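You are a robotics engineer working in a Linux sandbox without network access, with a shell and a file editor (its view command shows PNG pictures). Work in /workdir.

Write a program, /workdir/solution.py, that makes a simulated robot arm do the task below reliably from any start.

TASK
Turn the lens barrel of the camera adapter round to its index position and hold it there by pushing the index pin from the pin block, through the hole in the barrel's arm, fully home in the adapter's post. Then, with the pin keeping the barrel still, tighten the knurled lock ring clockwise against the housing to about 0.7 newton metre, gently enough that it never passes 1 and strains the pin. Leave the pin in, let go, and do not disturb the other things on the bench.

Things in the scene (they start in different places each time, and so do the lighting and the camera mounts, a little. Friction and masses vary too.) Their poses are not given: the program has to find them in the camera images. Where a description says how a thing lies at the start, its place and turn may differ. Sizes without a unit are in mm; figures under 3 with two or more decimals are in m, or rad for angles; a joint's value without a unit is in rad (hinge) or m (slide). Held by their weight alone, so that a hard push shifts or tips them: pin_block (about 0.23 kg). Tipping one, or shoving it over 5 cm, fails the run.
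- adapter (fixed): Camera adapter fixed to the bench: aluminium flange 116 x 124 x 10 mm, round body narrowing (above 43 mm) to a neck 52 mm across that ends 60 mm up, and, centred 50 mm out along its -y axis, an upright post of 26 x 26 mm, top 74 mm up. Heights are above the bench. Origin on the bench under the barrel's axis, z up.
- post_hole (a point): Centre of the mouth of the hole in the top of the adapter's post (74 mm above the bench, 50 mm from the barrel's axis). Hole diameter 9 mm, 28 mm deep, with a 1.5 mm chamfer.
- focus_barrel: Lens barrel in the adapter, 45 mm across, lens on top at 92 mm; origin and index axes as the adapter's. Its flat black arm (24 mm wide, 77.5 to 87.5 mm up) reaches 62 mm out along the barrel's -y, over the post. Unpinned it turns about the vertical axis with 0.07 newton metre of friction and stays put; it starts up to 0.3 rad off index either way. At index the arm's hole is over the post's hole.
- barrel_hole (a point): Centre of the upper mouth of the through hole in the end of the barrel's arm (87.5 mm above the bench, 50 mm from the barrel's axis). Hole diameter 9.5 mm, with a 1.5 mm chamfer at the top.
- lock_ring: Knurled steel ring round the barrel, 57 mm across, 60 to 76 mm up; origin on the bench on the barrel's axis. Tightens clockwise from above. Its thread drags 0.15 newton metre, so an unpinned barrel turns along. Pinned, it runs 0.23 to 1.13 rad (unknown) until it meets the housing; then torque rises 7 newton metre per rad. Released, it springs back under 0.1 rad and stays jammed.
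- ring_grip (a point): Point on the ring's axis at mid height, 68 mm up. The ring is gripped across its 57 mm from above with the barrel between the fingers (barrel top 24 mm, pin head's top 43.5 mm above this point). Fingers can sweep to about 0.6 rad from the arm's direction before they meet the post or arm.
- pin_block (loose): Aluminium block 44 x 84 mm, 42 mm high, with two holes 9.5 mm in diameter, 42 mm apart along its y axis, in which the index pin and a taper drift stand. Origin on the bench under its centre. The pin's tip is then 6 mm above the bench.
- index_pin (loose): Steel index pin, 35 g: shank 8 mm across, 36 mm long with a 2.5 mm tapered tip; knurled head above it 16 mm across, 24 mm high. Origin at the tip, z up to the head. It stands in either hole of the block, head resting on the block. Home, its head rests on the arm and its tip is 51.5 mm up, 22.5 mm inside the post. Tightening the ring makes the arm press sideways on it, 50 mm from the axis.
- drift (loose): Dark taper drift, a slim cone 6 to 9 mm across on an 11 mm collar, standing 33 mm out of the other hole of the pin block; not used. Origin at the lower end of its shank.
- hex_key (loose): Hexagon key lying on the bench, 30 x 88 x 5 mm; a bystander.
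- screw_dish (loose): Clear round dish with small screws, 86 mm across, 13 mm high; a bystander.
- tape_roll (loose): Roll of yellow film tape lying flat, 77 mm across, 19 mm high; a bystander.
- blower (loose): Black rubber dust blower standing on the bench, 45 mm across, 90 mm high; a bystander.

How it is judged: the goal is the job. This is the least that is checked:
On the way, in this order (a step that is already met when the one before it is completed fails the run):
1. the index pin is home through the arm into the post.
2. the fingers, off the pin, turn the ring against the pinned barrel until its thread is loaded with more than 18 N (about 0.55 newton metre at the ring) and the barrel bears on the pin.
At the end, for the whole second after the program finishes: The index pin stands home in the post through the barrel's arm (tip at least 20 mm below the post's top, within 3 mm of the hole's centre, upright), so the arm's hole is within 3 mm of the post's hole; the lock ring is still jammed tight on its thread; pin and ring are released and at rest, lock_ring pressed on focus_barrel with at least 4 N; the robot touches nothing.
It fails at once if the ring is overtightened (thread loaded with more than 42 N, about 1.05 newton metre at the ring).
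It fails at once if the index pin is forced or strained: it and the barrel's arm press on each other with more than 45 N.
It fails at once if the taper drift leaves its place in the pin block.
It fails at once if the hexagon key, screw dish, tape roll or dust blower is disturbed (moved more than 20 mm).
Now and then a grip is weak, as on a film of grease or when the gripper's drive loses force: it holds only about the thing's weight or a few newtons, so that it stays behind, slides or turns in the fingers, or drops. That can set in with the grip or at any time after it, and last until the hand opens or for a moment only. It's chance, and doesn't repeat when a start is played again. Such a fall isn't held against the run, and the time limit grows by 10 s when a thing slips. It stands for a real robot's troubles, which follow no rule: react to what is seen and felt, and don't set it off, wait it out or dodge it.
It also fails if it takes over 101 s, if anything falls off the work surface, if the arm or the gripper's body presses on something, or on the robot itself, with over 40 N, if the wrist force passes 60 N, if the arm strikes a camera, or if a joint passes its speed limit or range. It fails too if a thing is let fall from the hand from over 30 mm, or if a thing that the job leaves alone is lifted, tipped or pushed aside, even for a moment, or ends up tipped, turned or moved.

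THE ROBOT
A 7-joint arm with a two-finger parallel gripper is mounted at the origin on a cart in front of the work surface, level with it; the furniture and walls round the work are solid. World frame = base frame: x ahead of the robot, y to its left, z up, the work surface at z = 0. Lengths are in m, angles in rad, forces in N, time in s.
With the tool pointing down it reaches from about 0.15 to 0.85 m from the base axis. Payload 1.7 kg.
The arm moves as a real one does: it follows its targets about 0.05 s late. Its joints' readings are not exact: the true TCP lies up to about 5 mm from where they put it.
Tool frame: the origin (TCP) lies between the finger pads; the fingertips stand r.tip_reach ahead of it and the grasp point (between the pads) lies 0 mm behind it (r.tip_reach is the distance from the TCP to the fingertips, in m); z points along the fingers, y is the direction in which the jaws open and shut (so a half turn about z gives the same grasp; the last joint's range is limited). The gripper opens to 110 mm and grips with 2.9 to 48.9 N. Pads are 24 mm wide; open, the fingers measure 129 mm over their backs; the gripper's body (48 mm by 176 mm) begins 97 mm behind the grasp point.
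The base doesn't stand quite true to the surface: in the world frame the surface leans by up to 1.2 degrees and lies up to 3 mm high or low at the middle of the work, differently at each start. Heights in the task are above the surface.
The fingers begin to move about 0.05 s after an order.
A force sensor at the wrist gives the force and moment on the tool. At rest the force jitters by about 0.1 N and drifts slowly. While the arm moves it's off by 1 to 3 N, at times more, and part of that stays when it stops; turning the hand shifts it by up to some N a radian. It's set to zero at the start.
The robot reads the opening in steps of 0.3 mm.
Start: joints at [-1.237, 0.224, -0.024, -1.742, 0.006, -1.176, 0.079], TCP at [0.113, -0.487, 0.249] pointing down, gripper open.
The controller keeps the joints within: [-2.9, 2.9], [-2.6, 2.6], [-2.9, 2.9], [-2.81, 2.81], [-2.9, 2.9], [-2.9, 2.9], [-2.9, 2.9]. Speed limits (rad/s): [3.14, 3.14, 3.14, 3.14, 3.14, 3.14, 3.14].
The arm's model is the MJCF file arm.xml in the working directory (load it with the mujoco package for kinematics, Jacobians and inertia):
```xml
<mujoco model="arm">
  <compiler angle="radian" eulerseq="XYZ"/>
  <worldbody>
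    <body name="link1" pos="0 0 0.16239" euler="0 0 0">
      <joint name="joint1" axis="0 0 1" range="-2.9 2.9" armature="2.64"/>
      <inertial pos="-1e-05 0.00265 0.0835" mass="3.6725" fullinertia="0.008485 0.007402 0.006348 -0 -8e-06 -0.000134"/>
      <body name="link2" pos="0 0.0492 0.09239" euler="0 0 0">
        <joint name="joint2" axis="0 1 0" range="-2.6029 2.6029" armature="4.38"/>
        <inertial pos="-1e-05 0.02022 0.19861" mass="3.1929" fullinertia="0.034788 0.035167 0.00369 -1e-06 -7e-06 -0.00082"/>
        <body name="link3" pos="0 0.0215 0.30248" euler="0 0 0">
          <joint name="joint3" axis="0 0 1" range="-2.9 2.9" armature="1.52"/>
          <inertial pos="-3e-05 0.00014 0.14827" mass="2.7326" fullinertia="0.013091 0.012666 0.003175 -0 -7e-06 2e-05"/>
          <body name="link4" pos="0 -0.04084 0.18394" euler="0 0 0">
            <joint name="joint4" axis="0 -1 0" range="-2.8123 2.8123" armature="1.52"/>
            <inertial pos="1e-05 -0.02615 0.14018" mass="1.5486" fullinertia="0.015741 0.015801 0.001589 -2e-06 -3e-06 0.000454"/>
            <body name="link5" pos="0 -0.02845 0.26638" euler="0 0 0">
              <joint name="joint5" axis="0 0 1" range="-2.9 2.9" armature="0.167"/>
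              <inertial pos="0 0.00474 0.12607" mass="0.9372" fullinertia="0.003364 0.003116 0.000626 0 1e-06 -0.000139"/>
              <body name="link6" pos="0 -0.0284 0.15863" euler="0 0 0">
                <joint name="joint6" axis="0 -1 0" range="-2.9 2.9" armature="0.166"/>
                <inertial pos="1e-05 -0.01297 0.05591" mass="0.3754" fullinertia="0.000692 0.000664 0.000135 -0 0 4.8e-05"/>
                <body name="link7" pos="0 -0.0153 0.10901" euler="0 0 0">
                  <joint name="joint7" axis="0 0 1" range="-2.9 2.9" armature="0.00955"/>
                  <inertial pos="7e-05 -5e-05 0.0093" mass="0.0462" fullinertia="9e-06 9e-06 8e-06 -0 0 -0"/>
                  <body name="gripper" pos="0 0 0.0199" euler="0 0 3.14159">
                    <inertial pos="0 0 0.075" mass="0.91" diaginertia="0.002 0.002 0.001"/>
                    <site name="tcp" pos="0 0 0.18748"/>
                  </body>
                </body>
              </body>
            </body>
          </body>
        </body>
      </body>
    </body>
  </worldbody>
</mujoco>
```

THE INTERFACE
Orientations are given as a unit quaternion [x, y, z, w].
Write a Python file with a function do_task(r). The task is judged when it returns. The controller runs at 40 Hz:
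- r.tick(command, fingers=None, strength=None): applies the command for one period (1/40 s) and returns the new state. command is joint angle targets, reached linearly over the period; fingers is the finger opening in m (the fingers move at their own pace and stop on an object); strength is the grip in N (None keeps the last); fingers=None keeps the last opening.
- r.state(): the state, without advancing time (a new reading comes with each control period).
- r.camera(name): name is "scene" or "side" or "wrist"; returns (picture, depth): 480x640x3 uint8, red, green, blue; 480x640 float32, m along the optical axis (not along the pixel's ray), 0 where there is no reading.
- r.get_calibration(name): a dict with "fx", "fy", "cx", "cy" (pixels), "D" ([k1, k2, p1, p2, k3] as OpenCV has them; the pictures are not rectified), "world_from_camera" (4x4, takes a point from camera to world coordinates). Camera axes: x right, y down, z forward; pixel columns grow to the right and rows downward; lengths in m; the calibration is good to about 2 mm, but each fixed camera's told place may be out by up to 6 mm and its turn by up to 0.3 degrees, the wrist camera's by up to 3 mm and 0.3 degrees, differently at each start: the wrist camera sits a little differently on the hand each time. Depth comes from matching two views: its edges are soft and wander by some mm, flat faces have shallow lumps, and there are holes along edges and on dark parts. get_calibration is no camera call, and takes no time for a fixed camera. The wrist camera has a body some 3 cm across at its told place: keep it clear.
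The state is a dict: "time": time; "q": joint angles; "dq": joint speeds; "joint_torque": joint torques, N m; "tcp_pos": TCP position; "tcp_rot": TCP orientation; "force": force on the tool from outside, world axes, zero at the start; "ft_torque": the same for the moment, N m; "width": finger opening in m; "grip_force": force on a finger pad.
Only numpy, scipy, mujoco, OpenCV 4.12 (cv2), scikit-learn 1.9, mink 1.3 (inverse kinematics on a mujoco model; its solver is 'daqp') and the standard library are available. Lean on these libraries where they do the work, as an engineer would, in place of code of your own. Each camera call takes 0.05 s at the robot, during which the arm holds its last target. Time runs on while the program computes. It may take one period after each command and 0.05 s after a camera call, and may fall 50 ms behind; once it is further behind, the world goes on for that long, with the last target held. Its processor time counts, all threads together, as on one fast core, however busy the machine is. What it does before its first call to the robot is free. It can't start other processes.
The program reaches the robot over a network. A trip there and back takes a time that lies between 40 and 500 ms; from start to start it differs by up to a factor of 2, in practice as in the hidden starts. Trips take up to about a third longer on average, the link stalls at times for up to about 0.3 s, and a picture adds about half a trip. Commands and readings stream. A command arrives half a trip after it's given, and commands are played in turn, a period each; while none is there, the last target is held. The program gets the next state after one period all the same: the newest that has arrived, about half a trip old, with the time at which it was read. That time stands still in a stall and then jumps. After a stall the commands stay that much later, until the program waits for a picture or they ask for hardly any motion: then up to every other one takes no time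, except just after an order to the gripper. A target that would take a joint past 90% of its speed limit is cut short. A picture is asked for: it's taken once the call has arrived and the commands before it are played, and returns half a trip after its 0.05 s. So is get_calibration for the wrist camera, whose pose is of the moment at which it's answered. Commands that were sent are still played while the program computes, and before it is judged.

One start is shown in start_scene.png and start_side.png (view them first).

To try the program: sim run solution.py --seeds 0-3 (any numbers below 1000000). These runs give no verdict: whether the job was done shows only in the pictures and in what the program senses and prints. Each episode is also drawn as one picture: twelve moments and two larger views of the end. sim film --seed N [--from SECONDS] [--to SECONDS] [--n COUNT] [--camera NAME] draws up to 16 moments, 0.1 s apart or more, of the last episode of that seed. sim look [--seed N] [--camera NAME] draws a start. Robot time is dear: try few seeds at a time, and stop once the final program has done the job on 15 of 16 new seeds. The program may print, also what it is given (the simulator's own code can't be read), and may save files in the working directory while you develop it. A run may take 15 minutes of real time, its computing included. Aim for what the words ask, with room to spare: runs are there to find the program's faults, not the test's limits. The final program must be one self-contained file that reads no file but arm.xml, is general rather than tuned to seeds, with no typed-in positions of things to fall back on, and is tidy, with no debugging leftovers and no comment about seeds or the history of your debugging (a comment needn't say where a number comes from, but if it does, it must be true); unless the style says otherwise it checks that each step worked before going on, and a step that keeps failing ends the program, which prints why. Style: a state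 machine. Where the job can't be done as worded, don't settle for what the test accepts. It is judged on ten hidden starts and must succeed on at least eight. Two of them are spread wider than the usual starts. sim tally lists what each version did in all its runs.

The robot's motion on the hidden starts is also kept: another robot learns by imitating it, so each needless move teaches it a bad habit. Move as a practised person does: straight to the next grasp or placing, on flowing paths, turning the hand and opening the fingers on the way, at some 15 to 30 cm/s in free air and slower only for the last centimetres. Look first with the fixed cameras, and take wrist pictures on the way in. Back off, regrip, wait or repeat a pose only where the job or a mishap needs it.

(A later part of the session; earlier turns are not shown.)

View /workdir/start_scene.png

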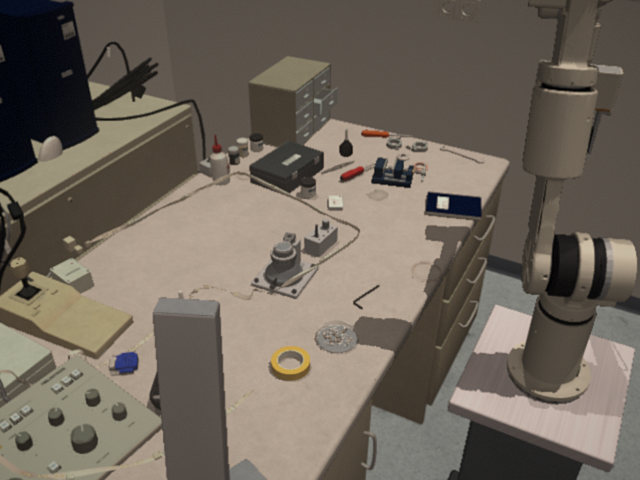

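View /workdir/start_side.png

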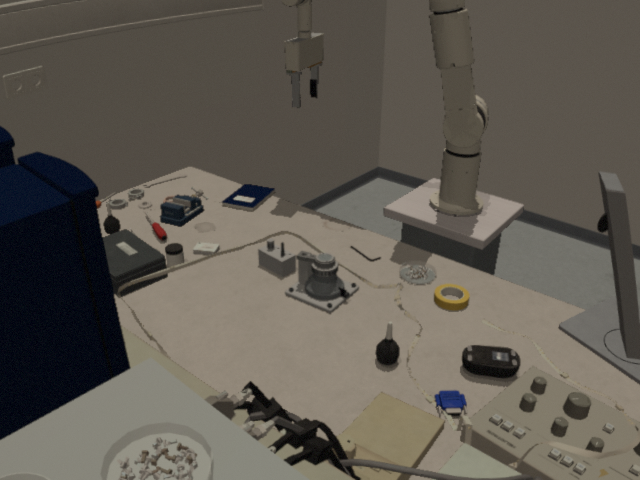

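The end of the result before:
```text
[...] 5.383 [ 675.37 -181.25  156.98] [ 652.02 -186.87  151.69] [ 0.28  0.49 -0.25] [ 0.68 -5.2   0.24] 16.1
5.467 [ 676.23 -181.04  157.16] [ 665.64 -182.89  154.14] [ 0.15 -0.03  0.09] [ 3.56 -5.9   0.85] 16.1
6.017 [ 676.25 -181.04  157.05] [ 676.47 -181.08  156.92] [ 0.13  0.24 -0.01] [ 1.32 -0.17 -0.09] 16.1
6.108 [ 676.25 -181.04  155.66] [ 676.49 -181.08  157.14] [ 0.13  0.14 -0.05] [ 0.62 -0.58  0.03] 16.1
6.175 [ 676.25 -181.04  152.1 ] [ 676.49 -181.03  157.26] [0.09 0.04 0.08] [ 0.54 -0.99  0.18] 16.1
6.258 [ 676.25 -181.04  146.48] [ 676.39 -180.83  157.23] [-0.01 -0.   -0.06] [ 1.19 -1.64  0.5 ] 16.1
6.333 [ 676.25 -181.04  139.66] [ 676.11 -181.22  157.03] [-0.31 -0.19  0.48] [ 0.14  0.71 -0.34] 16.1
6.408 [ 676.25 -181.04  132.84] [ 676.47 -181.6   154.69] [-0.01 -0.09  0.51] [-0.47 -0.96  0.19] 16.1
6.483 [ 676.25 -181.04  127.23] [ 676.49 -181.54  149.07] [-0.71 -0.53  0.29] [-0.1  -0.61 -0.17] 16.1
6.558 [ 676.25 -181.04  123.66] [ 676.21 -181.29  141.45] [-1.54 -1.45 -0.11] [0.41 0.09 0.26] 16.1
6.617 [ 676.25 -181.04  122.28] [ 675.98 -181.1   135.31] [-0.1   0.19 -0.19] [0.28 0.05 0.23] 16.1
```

```bash
cd /workdir; cat > dev/p1_vision.py <<'E'
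"""Index a camera adapter's barrel, pin it, and tighten its lock ring.

The pin is set into the hole in the barrel's arm and used as a handle to swing
the arm over the post, then pushed home. The ring is turned by feel. Lengths are
in metres. A "bench frame" has z = 0 on the bench as one picture shows it.
"""
from collections import Counter, deque, namedtuple

import cv2
import mink
import mujoco
import numpy as np
from scipy.ndimage import convolve1d, map_coordinates
from scipy.optimize import least_squares
from scipy.spatial.transform import Rotation

# The parts. Heights are above the bench.
BLOCK_TOP, BLOCK_HALF = 0.042, (0.022, 0.042)
SHANK_LENGTH, SHANK_RADIUS = 0.036, 0.004
PIN_LENGTH, HEAD_RADIUS = 0.060, 0.008
FLANGE_TOP, POST_TOP, ARM_TOP, LENS_TOP = 0.010, 0.074, 0.0875, 0.092
HOLE_OFFSET = 0.050
RING_DIAMETER = 0.057
RING_STIFFNESS = 7.0
HOME_TIP = ARM_TOP - SHANK_LENGTH

# Details measured in wrist pictures. Rectangles are (x0, x1, y0, y1).
FLANGE = (-0.057, 0.057, -0.074, 0.050)
POST = (-0.013, 0.013, -0.063, -0.037)
ARM_END = (-0.012, 0.012, -0.062, -0.038)
BOLTS, BOLT_TOP, SOCKET_RADIUS = (-0.049, 0.049, -0.066, 0.042), 0.016, 0.0025
LENS_RADIUS = 0.015
HOLE_MOUTH = 0.00625
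PAD = (-0.011, 0.011, -0.048, 0.009)  # tool x and z
PAD_THICKNESS = 0.003

X, Y, Z = np.eye(3)


# ---------------------------------------------------------------- geometry

def pose(position=(0, 0, 0), rotation=np.eye(3)):
    matrix = np.eye(4)
    matrix[:3, :3], matrix[:3, 3] = rotation, position
    return matrix


def turn(rotvec):
    return cv2.Rodrigues(np.array(rotvec, float))[0]


def planar(x, y, yaw, z=0.0):
    return pose((x, y, z), turn(yaw * Z))


def apply(matrix, points):
    return np.asarray(points) @ matrix[:3, :3].T + matrix[:3, 3]


def wrap(angle, period=2 * np.pi):
    return (angle + period / 2) % period - period / 2


def outside(rect, x, y):
    """Signed distance from a rectangle's sides, negative inside."""
    return np.maximum(np.maximum(rect[0] - x, x - rect[1]), np.maximum(rect[2] - y, y - rect[3]))


def grid(centre, half, cell):
    steps = [c + np.arange(-h, h + cell / 2, cell) for c, h in zip(centre, half)]
    return np.meshgrid(*steps, indexing="ij")


# An outline is an (n, 2, 3) array: points on an edge, each with a second point
# just ahead of it. It runs anticlockwise round a face seen from the camera.

def segment(a, b, count, margin=0.12):
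    a, b = np.array(a, float), np.array(b, float)
    along = np.linspace(margin, 1 - margin, count)[:, None] + [0, 1e-3]
    return a + along[..., None] * (b - a)


def rectangle(rect, z, count):
    x0, x1, y0, y1 = rect
    corners = [(x0, y0, z), (x1, y0, z), (x1, y1, z), (x0, y1, z)]
    return np.concatenate([segment(corners[i - 1], corners[i], count) for i in range(4)])


def circle(x, y, z, radius, count):
    angle = np.linspace(0, 2 * np.pi, count, endpoint=False)[:, None] + [0, 1e-3]
    return np.stack([x + radius * np.cos(angle), y + radius * np.sin(angle), z + 0 * angle], -1)


# ---------------------------------------------------------------- pictures

class Picture:
    """A colour and depth picture; geometry is in the frame that `camera` is given in."""

    def __init__(self, images, lens, camera):
        self.gray = images[0].astype(np.float32) @ np.full(3, 1 / 3, np.float32)
        self.depth = np.where(images[1] > 0, images[1], np.nan).astype(np.float32)
        self.lens, self.camera = lens, camera
        self.bench = self.height = None

    def level(self):
        """Fit the bench plane and change from the world frame to the bench frame."""
        points = apply(self.camera, (self.lens.rays[::6, ::6] * self.depth[::6, ::6, None]).reshape(-1, 3))
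        points = points[(abs(points[:, 2]) < 0.03) & (np.hypot(*points[:, :2].T) < 0.95)]
        terms = np.c_[points[:, :2], np.ones(len(points))]
        plane = np.array([0, 0, np.median(points[:, 2])])
        for tolerance in (0.015, 0.008, 0.005, 0.004, 0.003, 0.003):
            near = abs(terms @ plane - points[:, 2]) < tolerance
            plane = np.linalg.lstsq(terms[near], points[near, 2], rcond=None)[0]
        self.bench = pose(plane[2] * Z, turn((plane[1], -plane[0], 0)))
        self.camera = np.linalg.inv(self.bench) @ self.camera
        self.height = self.lens.rays @ self.camera[2, :3].astype(np.float32) * self.depth + float(self.camera[2, 3])
        return self

    def project(self, points):
        return self.lens.project((points - self.camera[:3, 3]) @ self.camera[:3, :3])

    def slice(self, x, y, z, image=None):
        """Height (or `image` value) seen along the rays through the points (x, y, z)."""
        pixels = self.project(np.stack(np.broadcast_arrays(x, y, z), -1)).astype(np.float32)
        return cv2.remap(self.height if image is None else image, pixels, None,
                         cv2.INTER_NEAREST, borderValue=np.nan)

    def find_edges(self, outline, reach, cue):
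        """Search across an outline for steps; returns their pixels, normals and weights.

        cue is "height" (a drop from the outline's level), "shade" (any step in
        brightness where nothing hides the outline) or "dark" (a dark face).
        """
        pixels = self.project(outline)
        along = pixels[:, 1] - pixels[:, 0]
        along /= np.linalg.norm(along, axis=1, keepdims=True)
        outward = np.c_[-along[:, 1], along[:, 0]]
        offsets = np.arange(-reach - 1, reach + 1.1, 0.25)
        probes = pixels[:, :1] + offsets[:, None] * outward[:, None]
        probes = np.array([probes + k * along[:, None] for k in (-1.5, 0, 1.5)]).transpose(3, 0, 1, 2)[::-1]
        usable = ((probes > 0) & (probes < np.reshape(self.gray.shape, (2, 1, 1, 1)) - 1)).all((0, 1, 3))
        if cue != "dark":
            drop = outline[:, :1, 2] - map_coordinates(self.height, probes, order=0, mode="nearest")
            usable &= ~(drop < -0.005).any((0, 2))
        if cue == "height":
            profile = np.clip(np.nan_to_num(drop, nan=0.005), 0, 0.010).mean(0) * 1e4
        else:
            profile = map_coordinates(self.gray, probes, order=1, mode="nearest").mean(0)
        step, offsets = profile[:, 6:] - profile[:, :-6], offsets[3:-3]
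        if cue == "shade":
            step = abs(step)
        best, peak = step.argmax(1), step.max(1)
        share = np.clip(step - 0.6 * peak[:, None], 0, None) * (abs(offsets - offsets[best, None]) < 1.6)
        found = (share @ offsets) / (share.sum(1) + 1e-9)
        usable &= (best > 0) & (best < len(offsets) - 1)
        return pixels[:, 0] + found[:, None] * outward, outward, np.clip((peak - 2) / 6, 0, 1) * usable

    def fit(self, model, guess, spread, reaches, cue):
        """Fit the outline model(parameters) to edges; returns parameters and edges matched."""
        guess, spread = np.array(guess, float), np.array(spread, float)
        noise = 1.2 if cue == "height" else 0.5
        shift = np.zeros(len(guess))
        for reach in reaches:
            pixels, outward, weight = self.find_edges(model(guess + shift * spread), reach, cue)

            def misses(s):
                return ((self.project(model(guess + s * spread)[:, 0]) - pixels) * outward).sum(1) / noise

            base = misses(shift)
            slope = np.array([misses(shift + 1e-3 * e) - base for e in np.eye(len(guess))]).T / 1e-3
            terms = np.vstack([slope * weight[:, None], np.eye(len(guess))])
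            errors = np.r_[base * weight, shift]
            shift = shift + least_squares(lambda s: errors + terms @ s, 0 * shift, lambda s: terms.copy(),
                                          loss="soft_l1" if reach > 3 else "cauchy", ftol=1e-4).x
        return guess + shift * spread, int(((abs(misses(shift)) < 2) & (weight > 0.3)).sum())


class Lens:
    def __init__(self, calibration):
        self.focal = np.array([calibration["fx"], calibration["fy"]])
        self.centre = np.array([calibration["cx"], calibration["cy"]])
        self.distortion = np.array(calibration["D"], float)
        matrix = np.array([[self.focal[0], 0, self.centre[0]], [0, self.focal[1], self.centre[1]], Z])
        x, y = cv2.initInverseRectificationMap(matrix, self.distortion, None, np.eye(3), (640, 480), cv2.CV_32FC1)
        self.rays = np.dstack([x, y, np.ones_like(x)])

    def project(self, points):
        k1, k2, p1, p2, k3 = self.distortion
        x, y = points[..., 0] / points[..., 2], points[..., 1] / points[..., 2]
        r2 = np.minimum(x * x + y * y, 1.0)
        gain = 1 + r2 * (k1 + r2 * (k2 + r2 * k3)) + 2 * (p1 * y + p2 * x)
        return np.stack([x * gain + p2 * r2, y * gain + p1 * r2], -1) * self.focal + self.centre


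def match(x, y, layers, yaws, size, band):
    """Best place for a shape on a grid; returns (x, y, yaw) and a score from 0 to 1.

    Each layer is (cells that may be on the shape, cells that may be off it, the
    shape's signed distance). `band` is the margin round the shape that must be off.
    """
    cell = x[1, 0] - x[0, 0]
    u, v = grid((0, 0), (round(size / cell) * cell,) * 2, cell)

    def share(cells, kernel):
        return cv2.filter2D(cells.astype(np.float32), -1, (kernel / kernel.sum()).astype(np.float32),
                            borderType=cv2.BORDER_CONSTANT)

    scores = np.ones((len(yaws), *x.shape), np.float32)
    for score, yaw in zip(scores, yaws):
        for on, off, shape in layers:
            distance = shape(u * np.cos(yaw) + v * np.sin(yaw), v * np.cos(yaw) - u * np.sin(yaw))
            score *= share(on, distance < 0) * share(off, (distance > band[0]) & (distance < band[1])) ** 2
    k, i, j = np.unravel_index(scores.argmax(), scores.shape)
    return np.array([x[i, j], y[i, j], wrap(yaws[k])]), float(scores[k, i, j])


# ---------------------------------------------------------------- finding things

def keyhole(x, y):
    return np.minimum(np.hypot(x, y) - 0.026, outside((-0.012, 0.012, -0.062, 0), x, y))


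def survey(pictures):
    """Rough (x, y, yaw) of the adapter and of the pin block from the fixed cameras."""
    x, y = grid((0.56, 0), (0.30, 0.56), 0.004)

    def section(z):
        height = np.fmin(*[p.slice(x, y, z) for p in pictures])
        shade = np.fmin(*[p.slice(x, y, z, p.gray) / np.median(p.gray[::8, ::8][abs(p.height[::8, ::8]) < 0.005])
                          for p in pictures])
        return height, shade

    height, shade = section(0.085)
    layer = (height > 0.062) & (height < 0.105) & (shade > 0.2), ~(height > 0.062), keyhole
    adapter, adapter_score = match(x, y, [layer], np.arange(32) * np.pi / 16, 0.088, (0.004, 0.024))
    height, shade = section(BLOCK_TOP)
    free = np.hypot(x - adapter[0], y - adapter[1]) > 0.06
    footprint = (-BLOCK_HALF[0], BLOCK_HALF[0], -BLOCK_HALF[1], BLOCK_HALF[1])
    layer = (height > 0.03) & (height < 0.068) & (shade > 0.4) & free, ~(height > 0.03) | ~free, \
        lambda u, v: outside(footprint, u, v)
    block, block_score = match(x, y, [layer], np.arange(16) * np.pi / 16, 0.084, (0.004, 0.024))
    return adapter, block, (adapter_score, block_score)


def calibrate_mount(images, lens, mount, width):
    """Correct the wrist camera's pose on the hand from the outline of the black finger pads."""
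    x0, x1, z0, z1 = PAD
    outline = []
    for side in (-1, 1):
        face, back = side * width / 2, side * (width / 2 + PAD_THICKNESS)
        corners = [(x1, face, z1), (x0, face, z1), (x0, face, z0), (x0, back, z0), (x1, back, z0), (x1, back, z1)]
        for i, count in enumerate((3, 12, 20, 3, 12, 20)):
            outline.append(segment(*(corners[i - 1], corners[i])[::side], count, 0.1 if count > 3 else 0.35))
    outline = np.concatenate(outline)

    def error(p):
        return pose(mount[:3, 3] + p[:3], turn(p[3:]) @ mount[:3, :3])

    fitted, edges = Picture(images, lens, mount).fit(
        lambda p: apply(mount @ np.linalg.inv(error(p)), outline),
        np.zeros(6), [0.002] * 3 + [0.002] * 3, (16, 8, 3, 2), "dark")
    return error(fitted), edges / len(outline)


def adapter_outline(p, details):
    fixed = [rectangle(FLANGE, FLANGE_TOP, 20), rectangle(POST, POST_TOP, 8)]
    barrel = [rectangle(ARM_END, ARM_TOP, 10)[:30]]
    if details:
        fixed += [circle(x, y, BOLT_TOP, SOCKET_RADIUS, 8) for x in BOLTS[:2] for y in BOLTS[2:]]
        barrel += [circle(0, 0, LENS_TOP, LENS_RADIUS, 32), circle(0, -HOLE_OFFSET, ARM_TOP, HOLE_MOUTH, 16)]
    return np.concatenate([apply(planar(*p[:3]), np.concatenate(fixed)),
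                           apply(planar(p[0], p[1], p[2] + p[3]), np.concatenate(barrel))])


def find_adapter(picture, near, yaw_range):
    """The adapter's (x, y, yaw) and the barrel's angle off index, from a wrist picture."""
    x, y = grid(near[:2], (0.12, 0.12), 0.0025)
    low, high = picture.slice(x, y, FLANGE_TOP), picture.slice(x, y, 0.078)
    layers = [(~(low < 0.005), ~((low > 0.005) & (low < 0.02)), lambda u, v: outside(FLANGE, u, v)),
              (~(high < 0.066), ~((high > 0.066) & (high < 0.1)), keyhole)]
    place, score = match(x, y, layers, near[2] + np.arange(-yaw_range, yaw_range, 0.07), 0.1, (0.002, 0.012))
    angles = np.arange(-0.6, 0.6, 0.02)
    u, v = grid((0, -0.052), (0.012, 0.009), 0.0015)
    tops = np.array([apply(planar(place[0], place[1], place[2] + a), np.c_[u.ravel(), v.ravel(), 0 * u.ravel()])
                     for a in angles])
    height = picture.slice(tops[..., 0], tops[..., 1], ARM_TOP)
    cover = (abs(height - ARM_TOP) < 0.004).sum(1) - (height < ARM_TOP - 0.006).sum(1)
    p = np.r_[place, angles[cover.argmax()]]
    p, _ = picture.fit(lambda q: adapter_outline(q, False), p, (0.003, 0.003, 0.05, 0.1), (8, 5, 4), "height")
    rough = p
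    p, edges = picture.fit(lambda q: adapter_outline(q, True), p, (0.0007, 0.0007, 0.01, 0.02), (2.5, 2, 2), "shade")
    return p, (score, edges, p - rough)


def find_head(picture, near, half, top):
    """Centre of the top of the standing pin's head, about `top` above the bench, or None."""
    x, y = grid(near[:2], (half, half), 0.001)
    height = picture.slice(x, y, top)
    layer = abs(height - top) < 0.003, ~(abs(height - top) < 0.003), lambda u, v: np.hypot(u, v) - HEAD_RADIUS
    place, score = match(x, y, [layer], [0], 0.015, (0.002, 0.006))
    if score < 0.55:
        return None
    top = np.nanmedian(height[np.hypot(x - place[0], y - place[1]) < 0.005])
    centre = place[:2]
    for spread, reaches, cue in ((0.002, (5, 4), "height"), (0.0005, (2, 2), "shade")):
        centre, _ = picture.fit(lambda p: circle(*p, top, HEAD_RADIUS, 32), centre, (spread, spread), reaches, cue)
    return np.r_[centre, top]
E
cat > dev/t1.py <<'E'
import sys,glob,pickle,time;sys.path.insert(0,'dev')
from p1_vision import *
np.set_printoptions(precision=4,suppress=True,linewidth=150)
def tool(s): return pose(s['tcp_pos'],Rotation.from_quat(s['tcp_rot']).as_matrix())
def draw(pic,ol,c=None,half=130,k=2.4):
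    g=cv2.cvtColor(np.clip(pic.gray*1.5,0,255).astype(np.uint8),cv2.COLOR_GRAY2BGR);uv=pic.project(ol[:,0])
    c=np.clip(uv.mean(0) if c is None else c,half,[640-half,480-half]).astype(int);g=cv2.resize(g[c[1]-half:c[1]+half,c[0]-half:c[0]+half],None,fx=k,fy=k,interpolation=cv2.INTER_CUBIC)
    for u in uv: cv2.circle(g,tuple(((u-c+half+.5)*k).astype(int).tolist()),1,(0,0,255),-1)
    return g
if __name__=='__main__':
  for f in sorted(glob.glob('data/fix*')):
    d=pickle.load(open(f,'rb'));t=time.process_time();L=[Lens(d[n][1]) for n in('scene','side','wrist')];t1=time.process_time()
    P=[Picture(d[n][0],l,d[n][1]['world_from_camera']).level() for n,l in zip(('scene','side'),L)];print(survey(P));t2=time.process_time()
    M=np.linalg.inv(tool(d['state']))@d['wrist'][1]['world_from_camera'];m,e=calibrate_mount(d['wrist'][0],L[2],M,.110);print((m-M)[:3,3]*1e3,e,t1-t,t2-t1,time.process_time()-t2)
  rows=[]
  for f in sorted(glob.glob('data/wr*')):
    d=pickle.load(open(f,'rb'));o=[]
    for k,p in enumerate(d['pics']):
        t=time.process_time();pic=Picture(p[0],L[2],p[1]['world_from_camera']).level()
        if k==0: h=find_head(pic,d['o'][1],.06,.066);print(h,time.process_time()-t);o.append(draw(pic,circle(*h,.008,32)))
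        else: a,e=find_adapter(pic,d['o'][0][:3],.5);print(a,e,time.process_time()-t);o.append(draw(pic,adapter_outline(a,True)))
    rows.append(np.hstack(o))
  cv2.imwrite('pics/a.png',np.vstack(rows))
E
export OMP_NUM_THREADS=1 OPENBLAS_NUM_THREADS=1; python dev/t1.py
```

View /workdir/pics/a.png

```text
(array([ 0.68  , -0.16  ,  2.9452]), array([ 0.48 , -0.228,  0.   ]), (0.7720378637313843, 0.7506481409072876))
[ 1.4001 -1.4027  0.809 ] 0.9857142857142858 0.14365834500000002 0.24299938100000001 0.012862183999999943
(array([ 0.66 , -0.092,  0.589]), array([ 0.56  , -0.268 ,  2.9452]), (0.8703131675720215, 0.6661227345466614))
[1.3319 1.8688 0.6762] 1.0 0.141863034 0.22066998400000004 0.012904524999999945
(array([ 0.624 , -0.1   ,  0.1963]), array([ 0.524, -0.248,  0.   ]), (0.7420638799667358, 0.5966594219207764))
[-0.1156 -0.3755  1.3443] 1.0 0.12786328699999983 0.22595334100000009 0.010813793000000071
(array([ 0.656 , -0.048 , -0.1963]), array([ 0.596, -0.236,  0.   ]), (0.8089014291763306, 0.6064901947975159))
[ 2.4672 -0.1616 -0.159 ] 0.9785714285714285 0.13137244199999998 0.23079578600000006 0.012228965000000036
(array([ 0.612 , -0.088 , -0.1963]), array([ 0.432, -0.256,  0.   ]), (0.7218236327171326, 0.5730248093605042))
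[-0.4596  0.1155 -2.1402] 1.0 0.13631652800000005 0.23166355700000008 0.011046982999999955
(array([ 0.652 , -0.196 ,  0.1963]), array([ 0.504 , -0.176 ,  2.7489]), (0.7835365533828735, 0.6641773581504822))
[ 0.1836 -0.9671  2.3103] 1.0 0.139984122 0.23831403500000015 0.012444714999999995
(array([ 0.568 , -0.04  , -0.3927]), array([0.624, 0.388, 0.589]), (0.8754816055297852, 0.5716676712036133))
[-0.0803  1.1623  0.7234] 0.9928571428571429 0.1384049700000003 0.2325995380000001 0.0121225039999997
(array([ 0.616 , -0.12  ,  2.9452]), array([ 0.496, -0.316,  0.   ]), (0.6717861890792847, 0.5656617283821106))
[-1.6701 -0.7193 -0.9107] 0.9857142857142858 0.13537869700000016 0.23475534100000006 0.011782532999999873
[ 0.5951 -0.229   0.0663] 0.011135372000000032
[ 0.659  -0.0498 -0.3368  0.1714] (0.7455893158912659, 85, array([ 0.0004, -0.0008, -0.0018,  0.0029])) 0.08914586300000016
[ 0.6599 -0.0475 -0.3324  0.1695] (0.7551018595695496, 69, array([ 0.0007, -0.0004, -0.0093, -0.0129])) 0.08678398999999981
[ 0.5551 -0.3025  0.066 ] 0.011512803000000016
[ 0.6614 -0.1024  0.3561  0.157 ] (0.7334972620010376, 81, array([-0.0006,  0.0006, -0.0056,  0.0056])) 0.08877593199999989
[ 0.662  -0.1007  0.3588  0.1666] (0.7510183453559875, 83, array([-0.0007,  0.0011, -0.0084,  0.0072])) 0.08639305900000016
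[ 0.4873 -0.2233  0.0661] 0.010120431000000263
[ 0.6943 -0.1436 -0.3896  0.1199] (0.7789788246154785, 73, array([ 0.0002, -0.0012, -0.0042,  0.0048])) 0.08468405799999967
[ 0.6974 -0.1363 -0.3861  0.1035] (0.7756153345108032, 71, array([ 0.0003, -0.0001,  0.0066, -0.0143])) 0.0857997290000001
```

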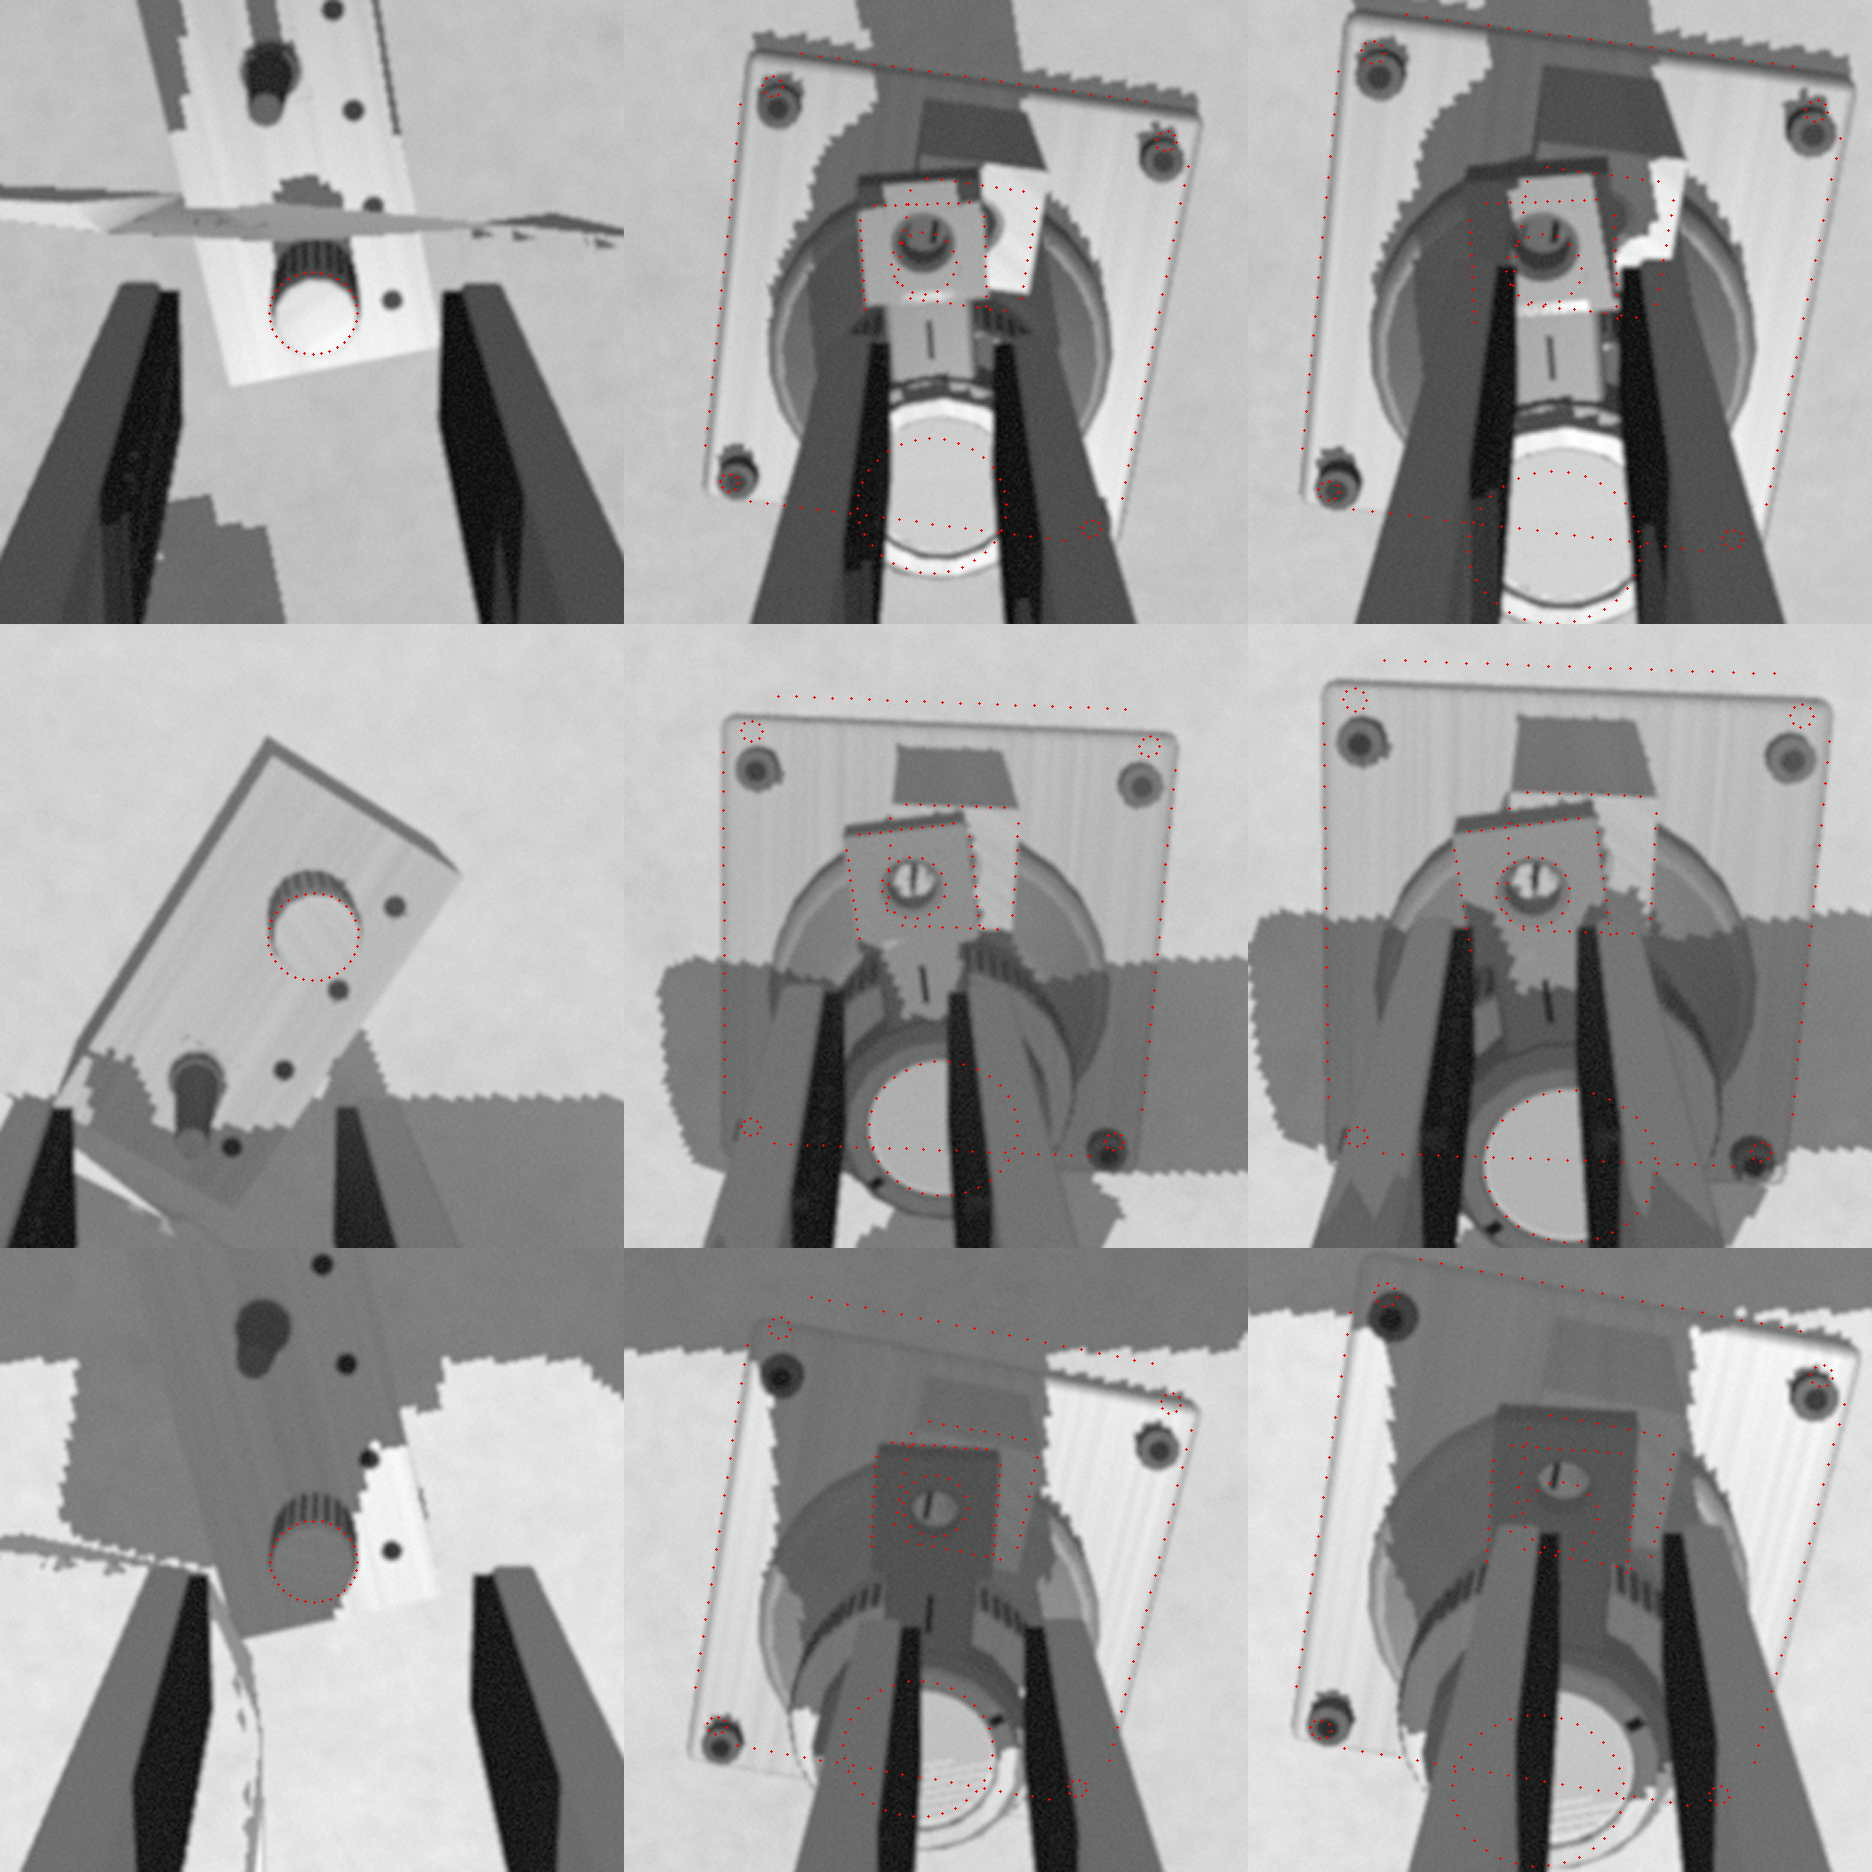

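```bash
cd /workdir; export OMP_NUM_THREADS=1 OPENBLAS_NUM_THREADS=1; python - <<'E'
import re
s=open('dev/p1_vision.py').read()
a=s.index('def survey(');b=s.index('def calibrate_mount')
s=s[:a]+'''def adapter_relief(x, y):
    radius = np.hypot(x, y)
    height = np.interp(radius, (0.0225, 0.0226, 0.0285, 0.0286, 0.045, 0.0451), (0.09, 0.076, 0.076, 0.045, 0.028, 0))
    height = np.maximum(height, FLANGE_TOP * (outside(FLANGE, x, y) < 0))
    return np.maximum(height, 0.082 * (outside(POST[:3] + (0,), x, y) < 0))


def block_relief(x, y):
    return BLOCK_TOP * (outside(BLOCK, x, y) < 0) + 0.018 * (np.hypot(x, abs(y) - 0.021) < 0.006)


def compare(pictures, relief, near, yaws):
    """Slide a drawn depth view of a relief over the real ones; returns (x, y, yaw) and the misfit."""
    cell, slack, level = 0.004, 8, 0.04
    u, v = grid((0, 0), (36 * cell,) * 2, cell)
    x, y = grid(near[:2], ((36 + slack) * cell,) * 2, cell)
    heights = np.arange(0.007, 0.095, 0.005, dtype=np.float32)
    misfit = np.zeros((len(yaws), 2 * slack + 1, 2 * slack + 1))
    for picture in pictures:
        ray = np.r_[near[:2], level] - picture.camera[:3, 3]
        shifts = [np.c_[np.eye(2), (ray[1::-1] / ray[2] * (z - level) / cell)] for z in heights]
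        seen = np.lib.stride_tricks.sliding_window_view(picture.slice(x, y, level), misfit.shape[1:])
        for k, yaw in enumerate(yaws):
            solid = relief(u * np.cos(yaw) + v * np.sin(yaw), v * np.cos(yaw) - u * np.sin(yaw)).astype(np.float32)
            drawn = np.zeros_like(solid)
            for z, shift in zip(heights, shifts):
                drawn[cv2.warpAffine(solid, shift, solid.shape, flags=cv2.WARP_INVERSE_MAP) >= z] = z + 0.002
            region = cv2.dilate(drawn, np.ones((9, 9)))[::2, ::2] > 0
            errors = abs(seen[::2, ::2][region] - cv2.GaussianBlur(drawn, (0, 0), 1)[::2, ::2][region, None, None])
            misfit[k] += np.minimum(np.nan_to_num(errors, nan=0.010), 0.02).mean(0) / len(pictures)
    k, i, j = np.unravel_index(misfit.argmin(), misfit.shape)
    return np.array([near[0] + (i - slack) * cell, near[1] + (j - slack) * cell, wrap(yaws[k])]), misfit[k, i, j]


def survey(pictures):
    """Rough (x, y, yaw) of the adapter and of the pin block, from the fixed cameras."""
    x, y = grid((0.56, 0), (0.30, 0.56), 0.004)
    free = np.ones(x.shape, bool)
    found = []
    for level, shape, relief, yaws in (
            (0.085, keyhole, adapter_relief, np.arange(32) * np.pi / 16),
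            (BLOCK_TOP, lambda u, v: outside(BLOCK, u, v), block_relief, np.arange(16) * np.pi / 16)):
        height = np.fmin(*[picture.slice(x, y, level) for picture in pictures])
        raised, untried, fits = (height > 0.72 * level) & free, free.copy(), []
        for _ in range(3):
            layer = raised & (height < level + 0.025) & untried, ~raised, shape
            place, score = match(x, y, [layer], yaws[::4], 0.088, (0.004, 0.024))
            if score > 0.25:
                fits.append(compare(pictures, relief, place, yaws))
            untried &= np.hypot(x - place[0], y - place[1]) > 0.07
        if DEBUG: print([(f[0].round(3).tolist(), round(f[1]*1e3,1)) for f in fits])
        if not fits:
            return None
        found.append(min(fits, key=lambda fit: fit[1])[0])
        free &= np.hypot(x - found[-1][0], y - found[-1][1]) > 0.06
    return found


'''+s[b:]
s=s.replace('BLOCK_TOP, BLOCK_HALF = 0.042, (0.022, 0.042)','BLOCK_TOP = 0.042\nDEBUG=True').replace('FLANGE = (-0.057, 0.057, -0.074, 0.050)','BLOCK = (-0.022, 0.022, -0.042, 0.042)\nFLANGE = (-0.0575, 0.0575, -0.068, 0.054)').replace('(-0.049, 0.049, -0.066, 0.042)','(-0.048, 0.048, -0.058, 0.045)')
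open('dev/p1_vision.py','w').write(s)
E
python dev/t1.py
```

View /workdir/pics/a.png

```text
[([0.688, -0.136, -0.393], np.float64(4.5))]
[([0.48, -0.236, 0.0], np.float64(5.2)), ([0.624, 0.388, 0.589], np.float64(10.4)), ([0.672, 0.192, 2.356], np.float64(11.3))]
[array([ 0.688 , -0.136 , -0.3927]), array([ 0.48 , -0.236,  0.   ])]
[ 1.4001 -1.4027  0.809 ] 0.9857142857142858 0.144652567 0.278960651 0.013123935999999947
[([0.664, -0.1, 0.393], np.float64(4.7))]
[([0.624, 0.392, 0.393], np.float64(10.9)), ([0.56, -0.28, 2.945], np.float64(6.0)), ([0.736, -0.384, 2.356], np.float64(9.8))]
[array([ 0.664 , -0.1   ,  0.3927]), array([ 0.56  , -0.28  ,  2.9452])]
[1.3319 1.8688 0.6762] 1.0 0.136922066 0.2750421179999999 0.012334644000000061
[([0.62, -0.104, 0.196], np.float64(5.0))]
[([0.528, -0.26, 0.0], np.float64(7.1)), ([0.628, 0.392, 0.589], np.float64(10.9)), ([0.692, 0.156, 2.16], np.float64(9.5))]
[array([ 0.62  , -0.104 ,  0.1963]), array([ 0.528, -0.26 ,  0.   ])]
[-0.1156 -0.3755  1.3443] 1.0 0.13071170100000007 0.27855195099999985 0.011665424000000035
[([0.66, -0.048, -0.393], np.float64(4.5))]
[([0.628, 0.392, 0.589], np.float64(11.1)), ([0.596, -0.244, 0.0], np.float64(5.6)), ([0.72, 0.148, 2.16], np.float64(8.9))]
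[array([ 0.66  , -0.048 , -0.3927]), array([ 0.596, -0.244,  0.   ])]
[ 2.4672 -0.1616 -0.159 ] 0.9785714285714285 0.13726563800000013 0.2816421149999999 0.012108674000000264
[([0.612, -0.092, -0.393], np.float64(5.0))]
[([0.628, 0.384, 0.589], np.float64(10.5)), ([0.436, -0.264, 0.0], np.float64(4.7)), ([0.772, 0.452, 1.374], np.float64(11.2))]
[array([ 0.612 , -0.092 , -0.3927]), array([ 0.436, -0.264,  0.   ])]
[-0.4596  0.1155 -2.1402] 1.0 0.13592722700000026 0.2760761789999999 0.011448633000000097
[([0.656, -0.208, -0.196], np.float64(5.7))]
[([0.5, -0.184, 2.945], np.float64(5.6)), ([0.632, 0.392, 0.589], np.float64(10.5)), ([0.676, 0.188, 2.356], np.float64(11.1))]
[array([ 0.656 , -0.208 , -0.1963]), array([ 0.5   , -0.184 ,  2.9452])]
[ 0.1836 -0.9671  2.3103] 1.0 0.13462637499999985 0.25963395999999994 0.011276193000000045
[([0.568, -0.04, -0.196], np.float64(5.0))]
[([0.624, 0.392, 0.589], np.float64(11.2)), ([0.408, -0.172, 0.393], np.float64(6.4)), ([0.66, 0.476, 1.374], np.float64(12.6))]
[array([ 0.568 , -0.04  , -0.1963]), array([ 0.408 , -0.172 ,  0.3927])]
[-0.0803  1.1623  0.7234] 0.9928571428571429 0.12294861200000007 0.27224326299999957 0.011537174000000316
[([0.616, -0.1, -0.196], np.float64(5.2)), ([0.64, 0.196, -0.982], np.float64(11.6))]
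[([0.5, -0.316, 0.0], np.float64(5.8)), ([0.628, 0.384, 0.589], np.float64(10.9)), ([0.624, 0.204, 2.356], np.float64(11.0))]
[array([ 0.616 , -0.1   , -0.1963]), array([ 0.5  , -0.316,  0.   ])]
[-1.6701 -0.7193 -0.9107] 0.9857142857142858 0.1283183280000002 0.31375644199999986 0.011392373000000067
[ 0.5951 -0.229   0.0663] 0.010030460999999935
[ 0.6572 -0.054  -0.3399  0.1984] (0.790648877620697, 89, array([ 0.0006,  0.0006, -0.0058,  0.0086])) 0.08499878800000005
[ 0.6576 -0.0531 -0.3345  0.2031] (0.7743431329727173, 46, array([ 0.0002, -0.0003, -0.0081,  0.0022])) 0.08252068600000007
[ 0.5551 -0.3025  0.066 ] 0.010625941999999888
[ 0.662  -0.1034  0.351   0.151 ] (0.7850998640060425, 86, array([-0.0001, -0.0004, -0.0064, -0.0034])) 0.08433461699999967
[ 0.6622 -0.1006  0.3546  0.1664] (0.8092589974403381, 104, array([-0.0004,  0.0008, -0.0126,  0.0094])) 0.08731757999999967
[ 0.4873 -0.2233  0.0661] 0.01090902199999988
[ 0.6945 -0.1416 -0.3893  0.1255] (0.8406364917755127, 64, array([ 0.0003,  0.0005, -0.0039,  0.011 ])) 0.08916599299999994
[ 0.6949 -0.1405 -0.3938  0.1354] (0.8212981820106506, 73, array([ 0.0001,  0.0006, -0.008 ,  0.0096])) 0.0890109929999996
```

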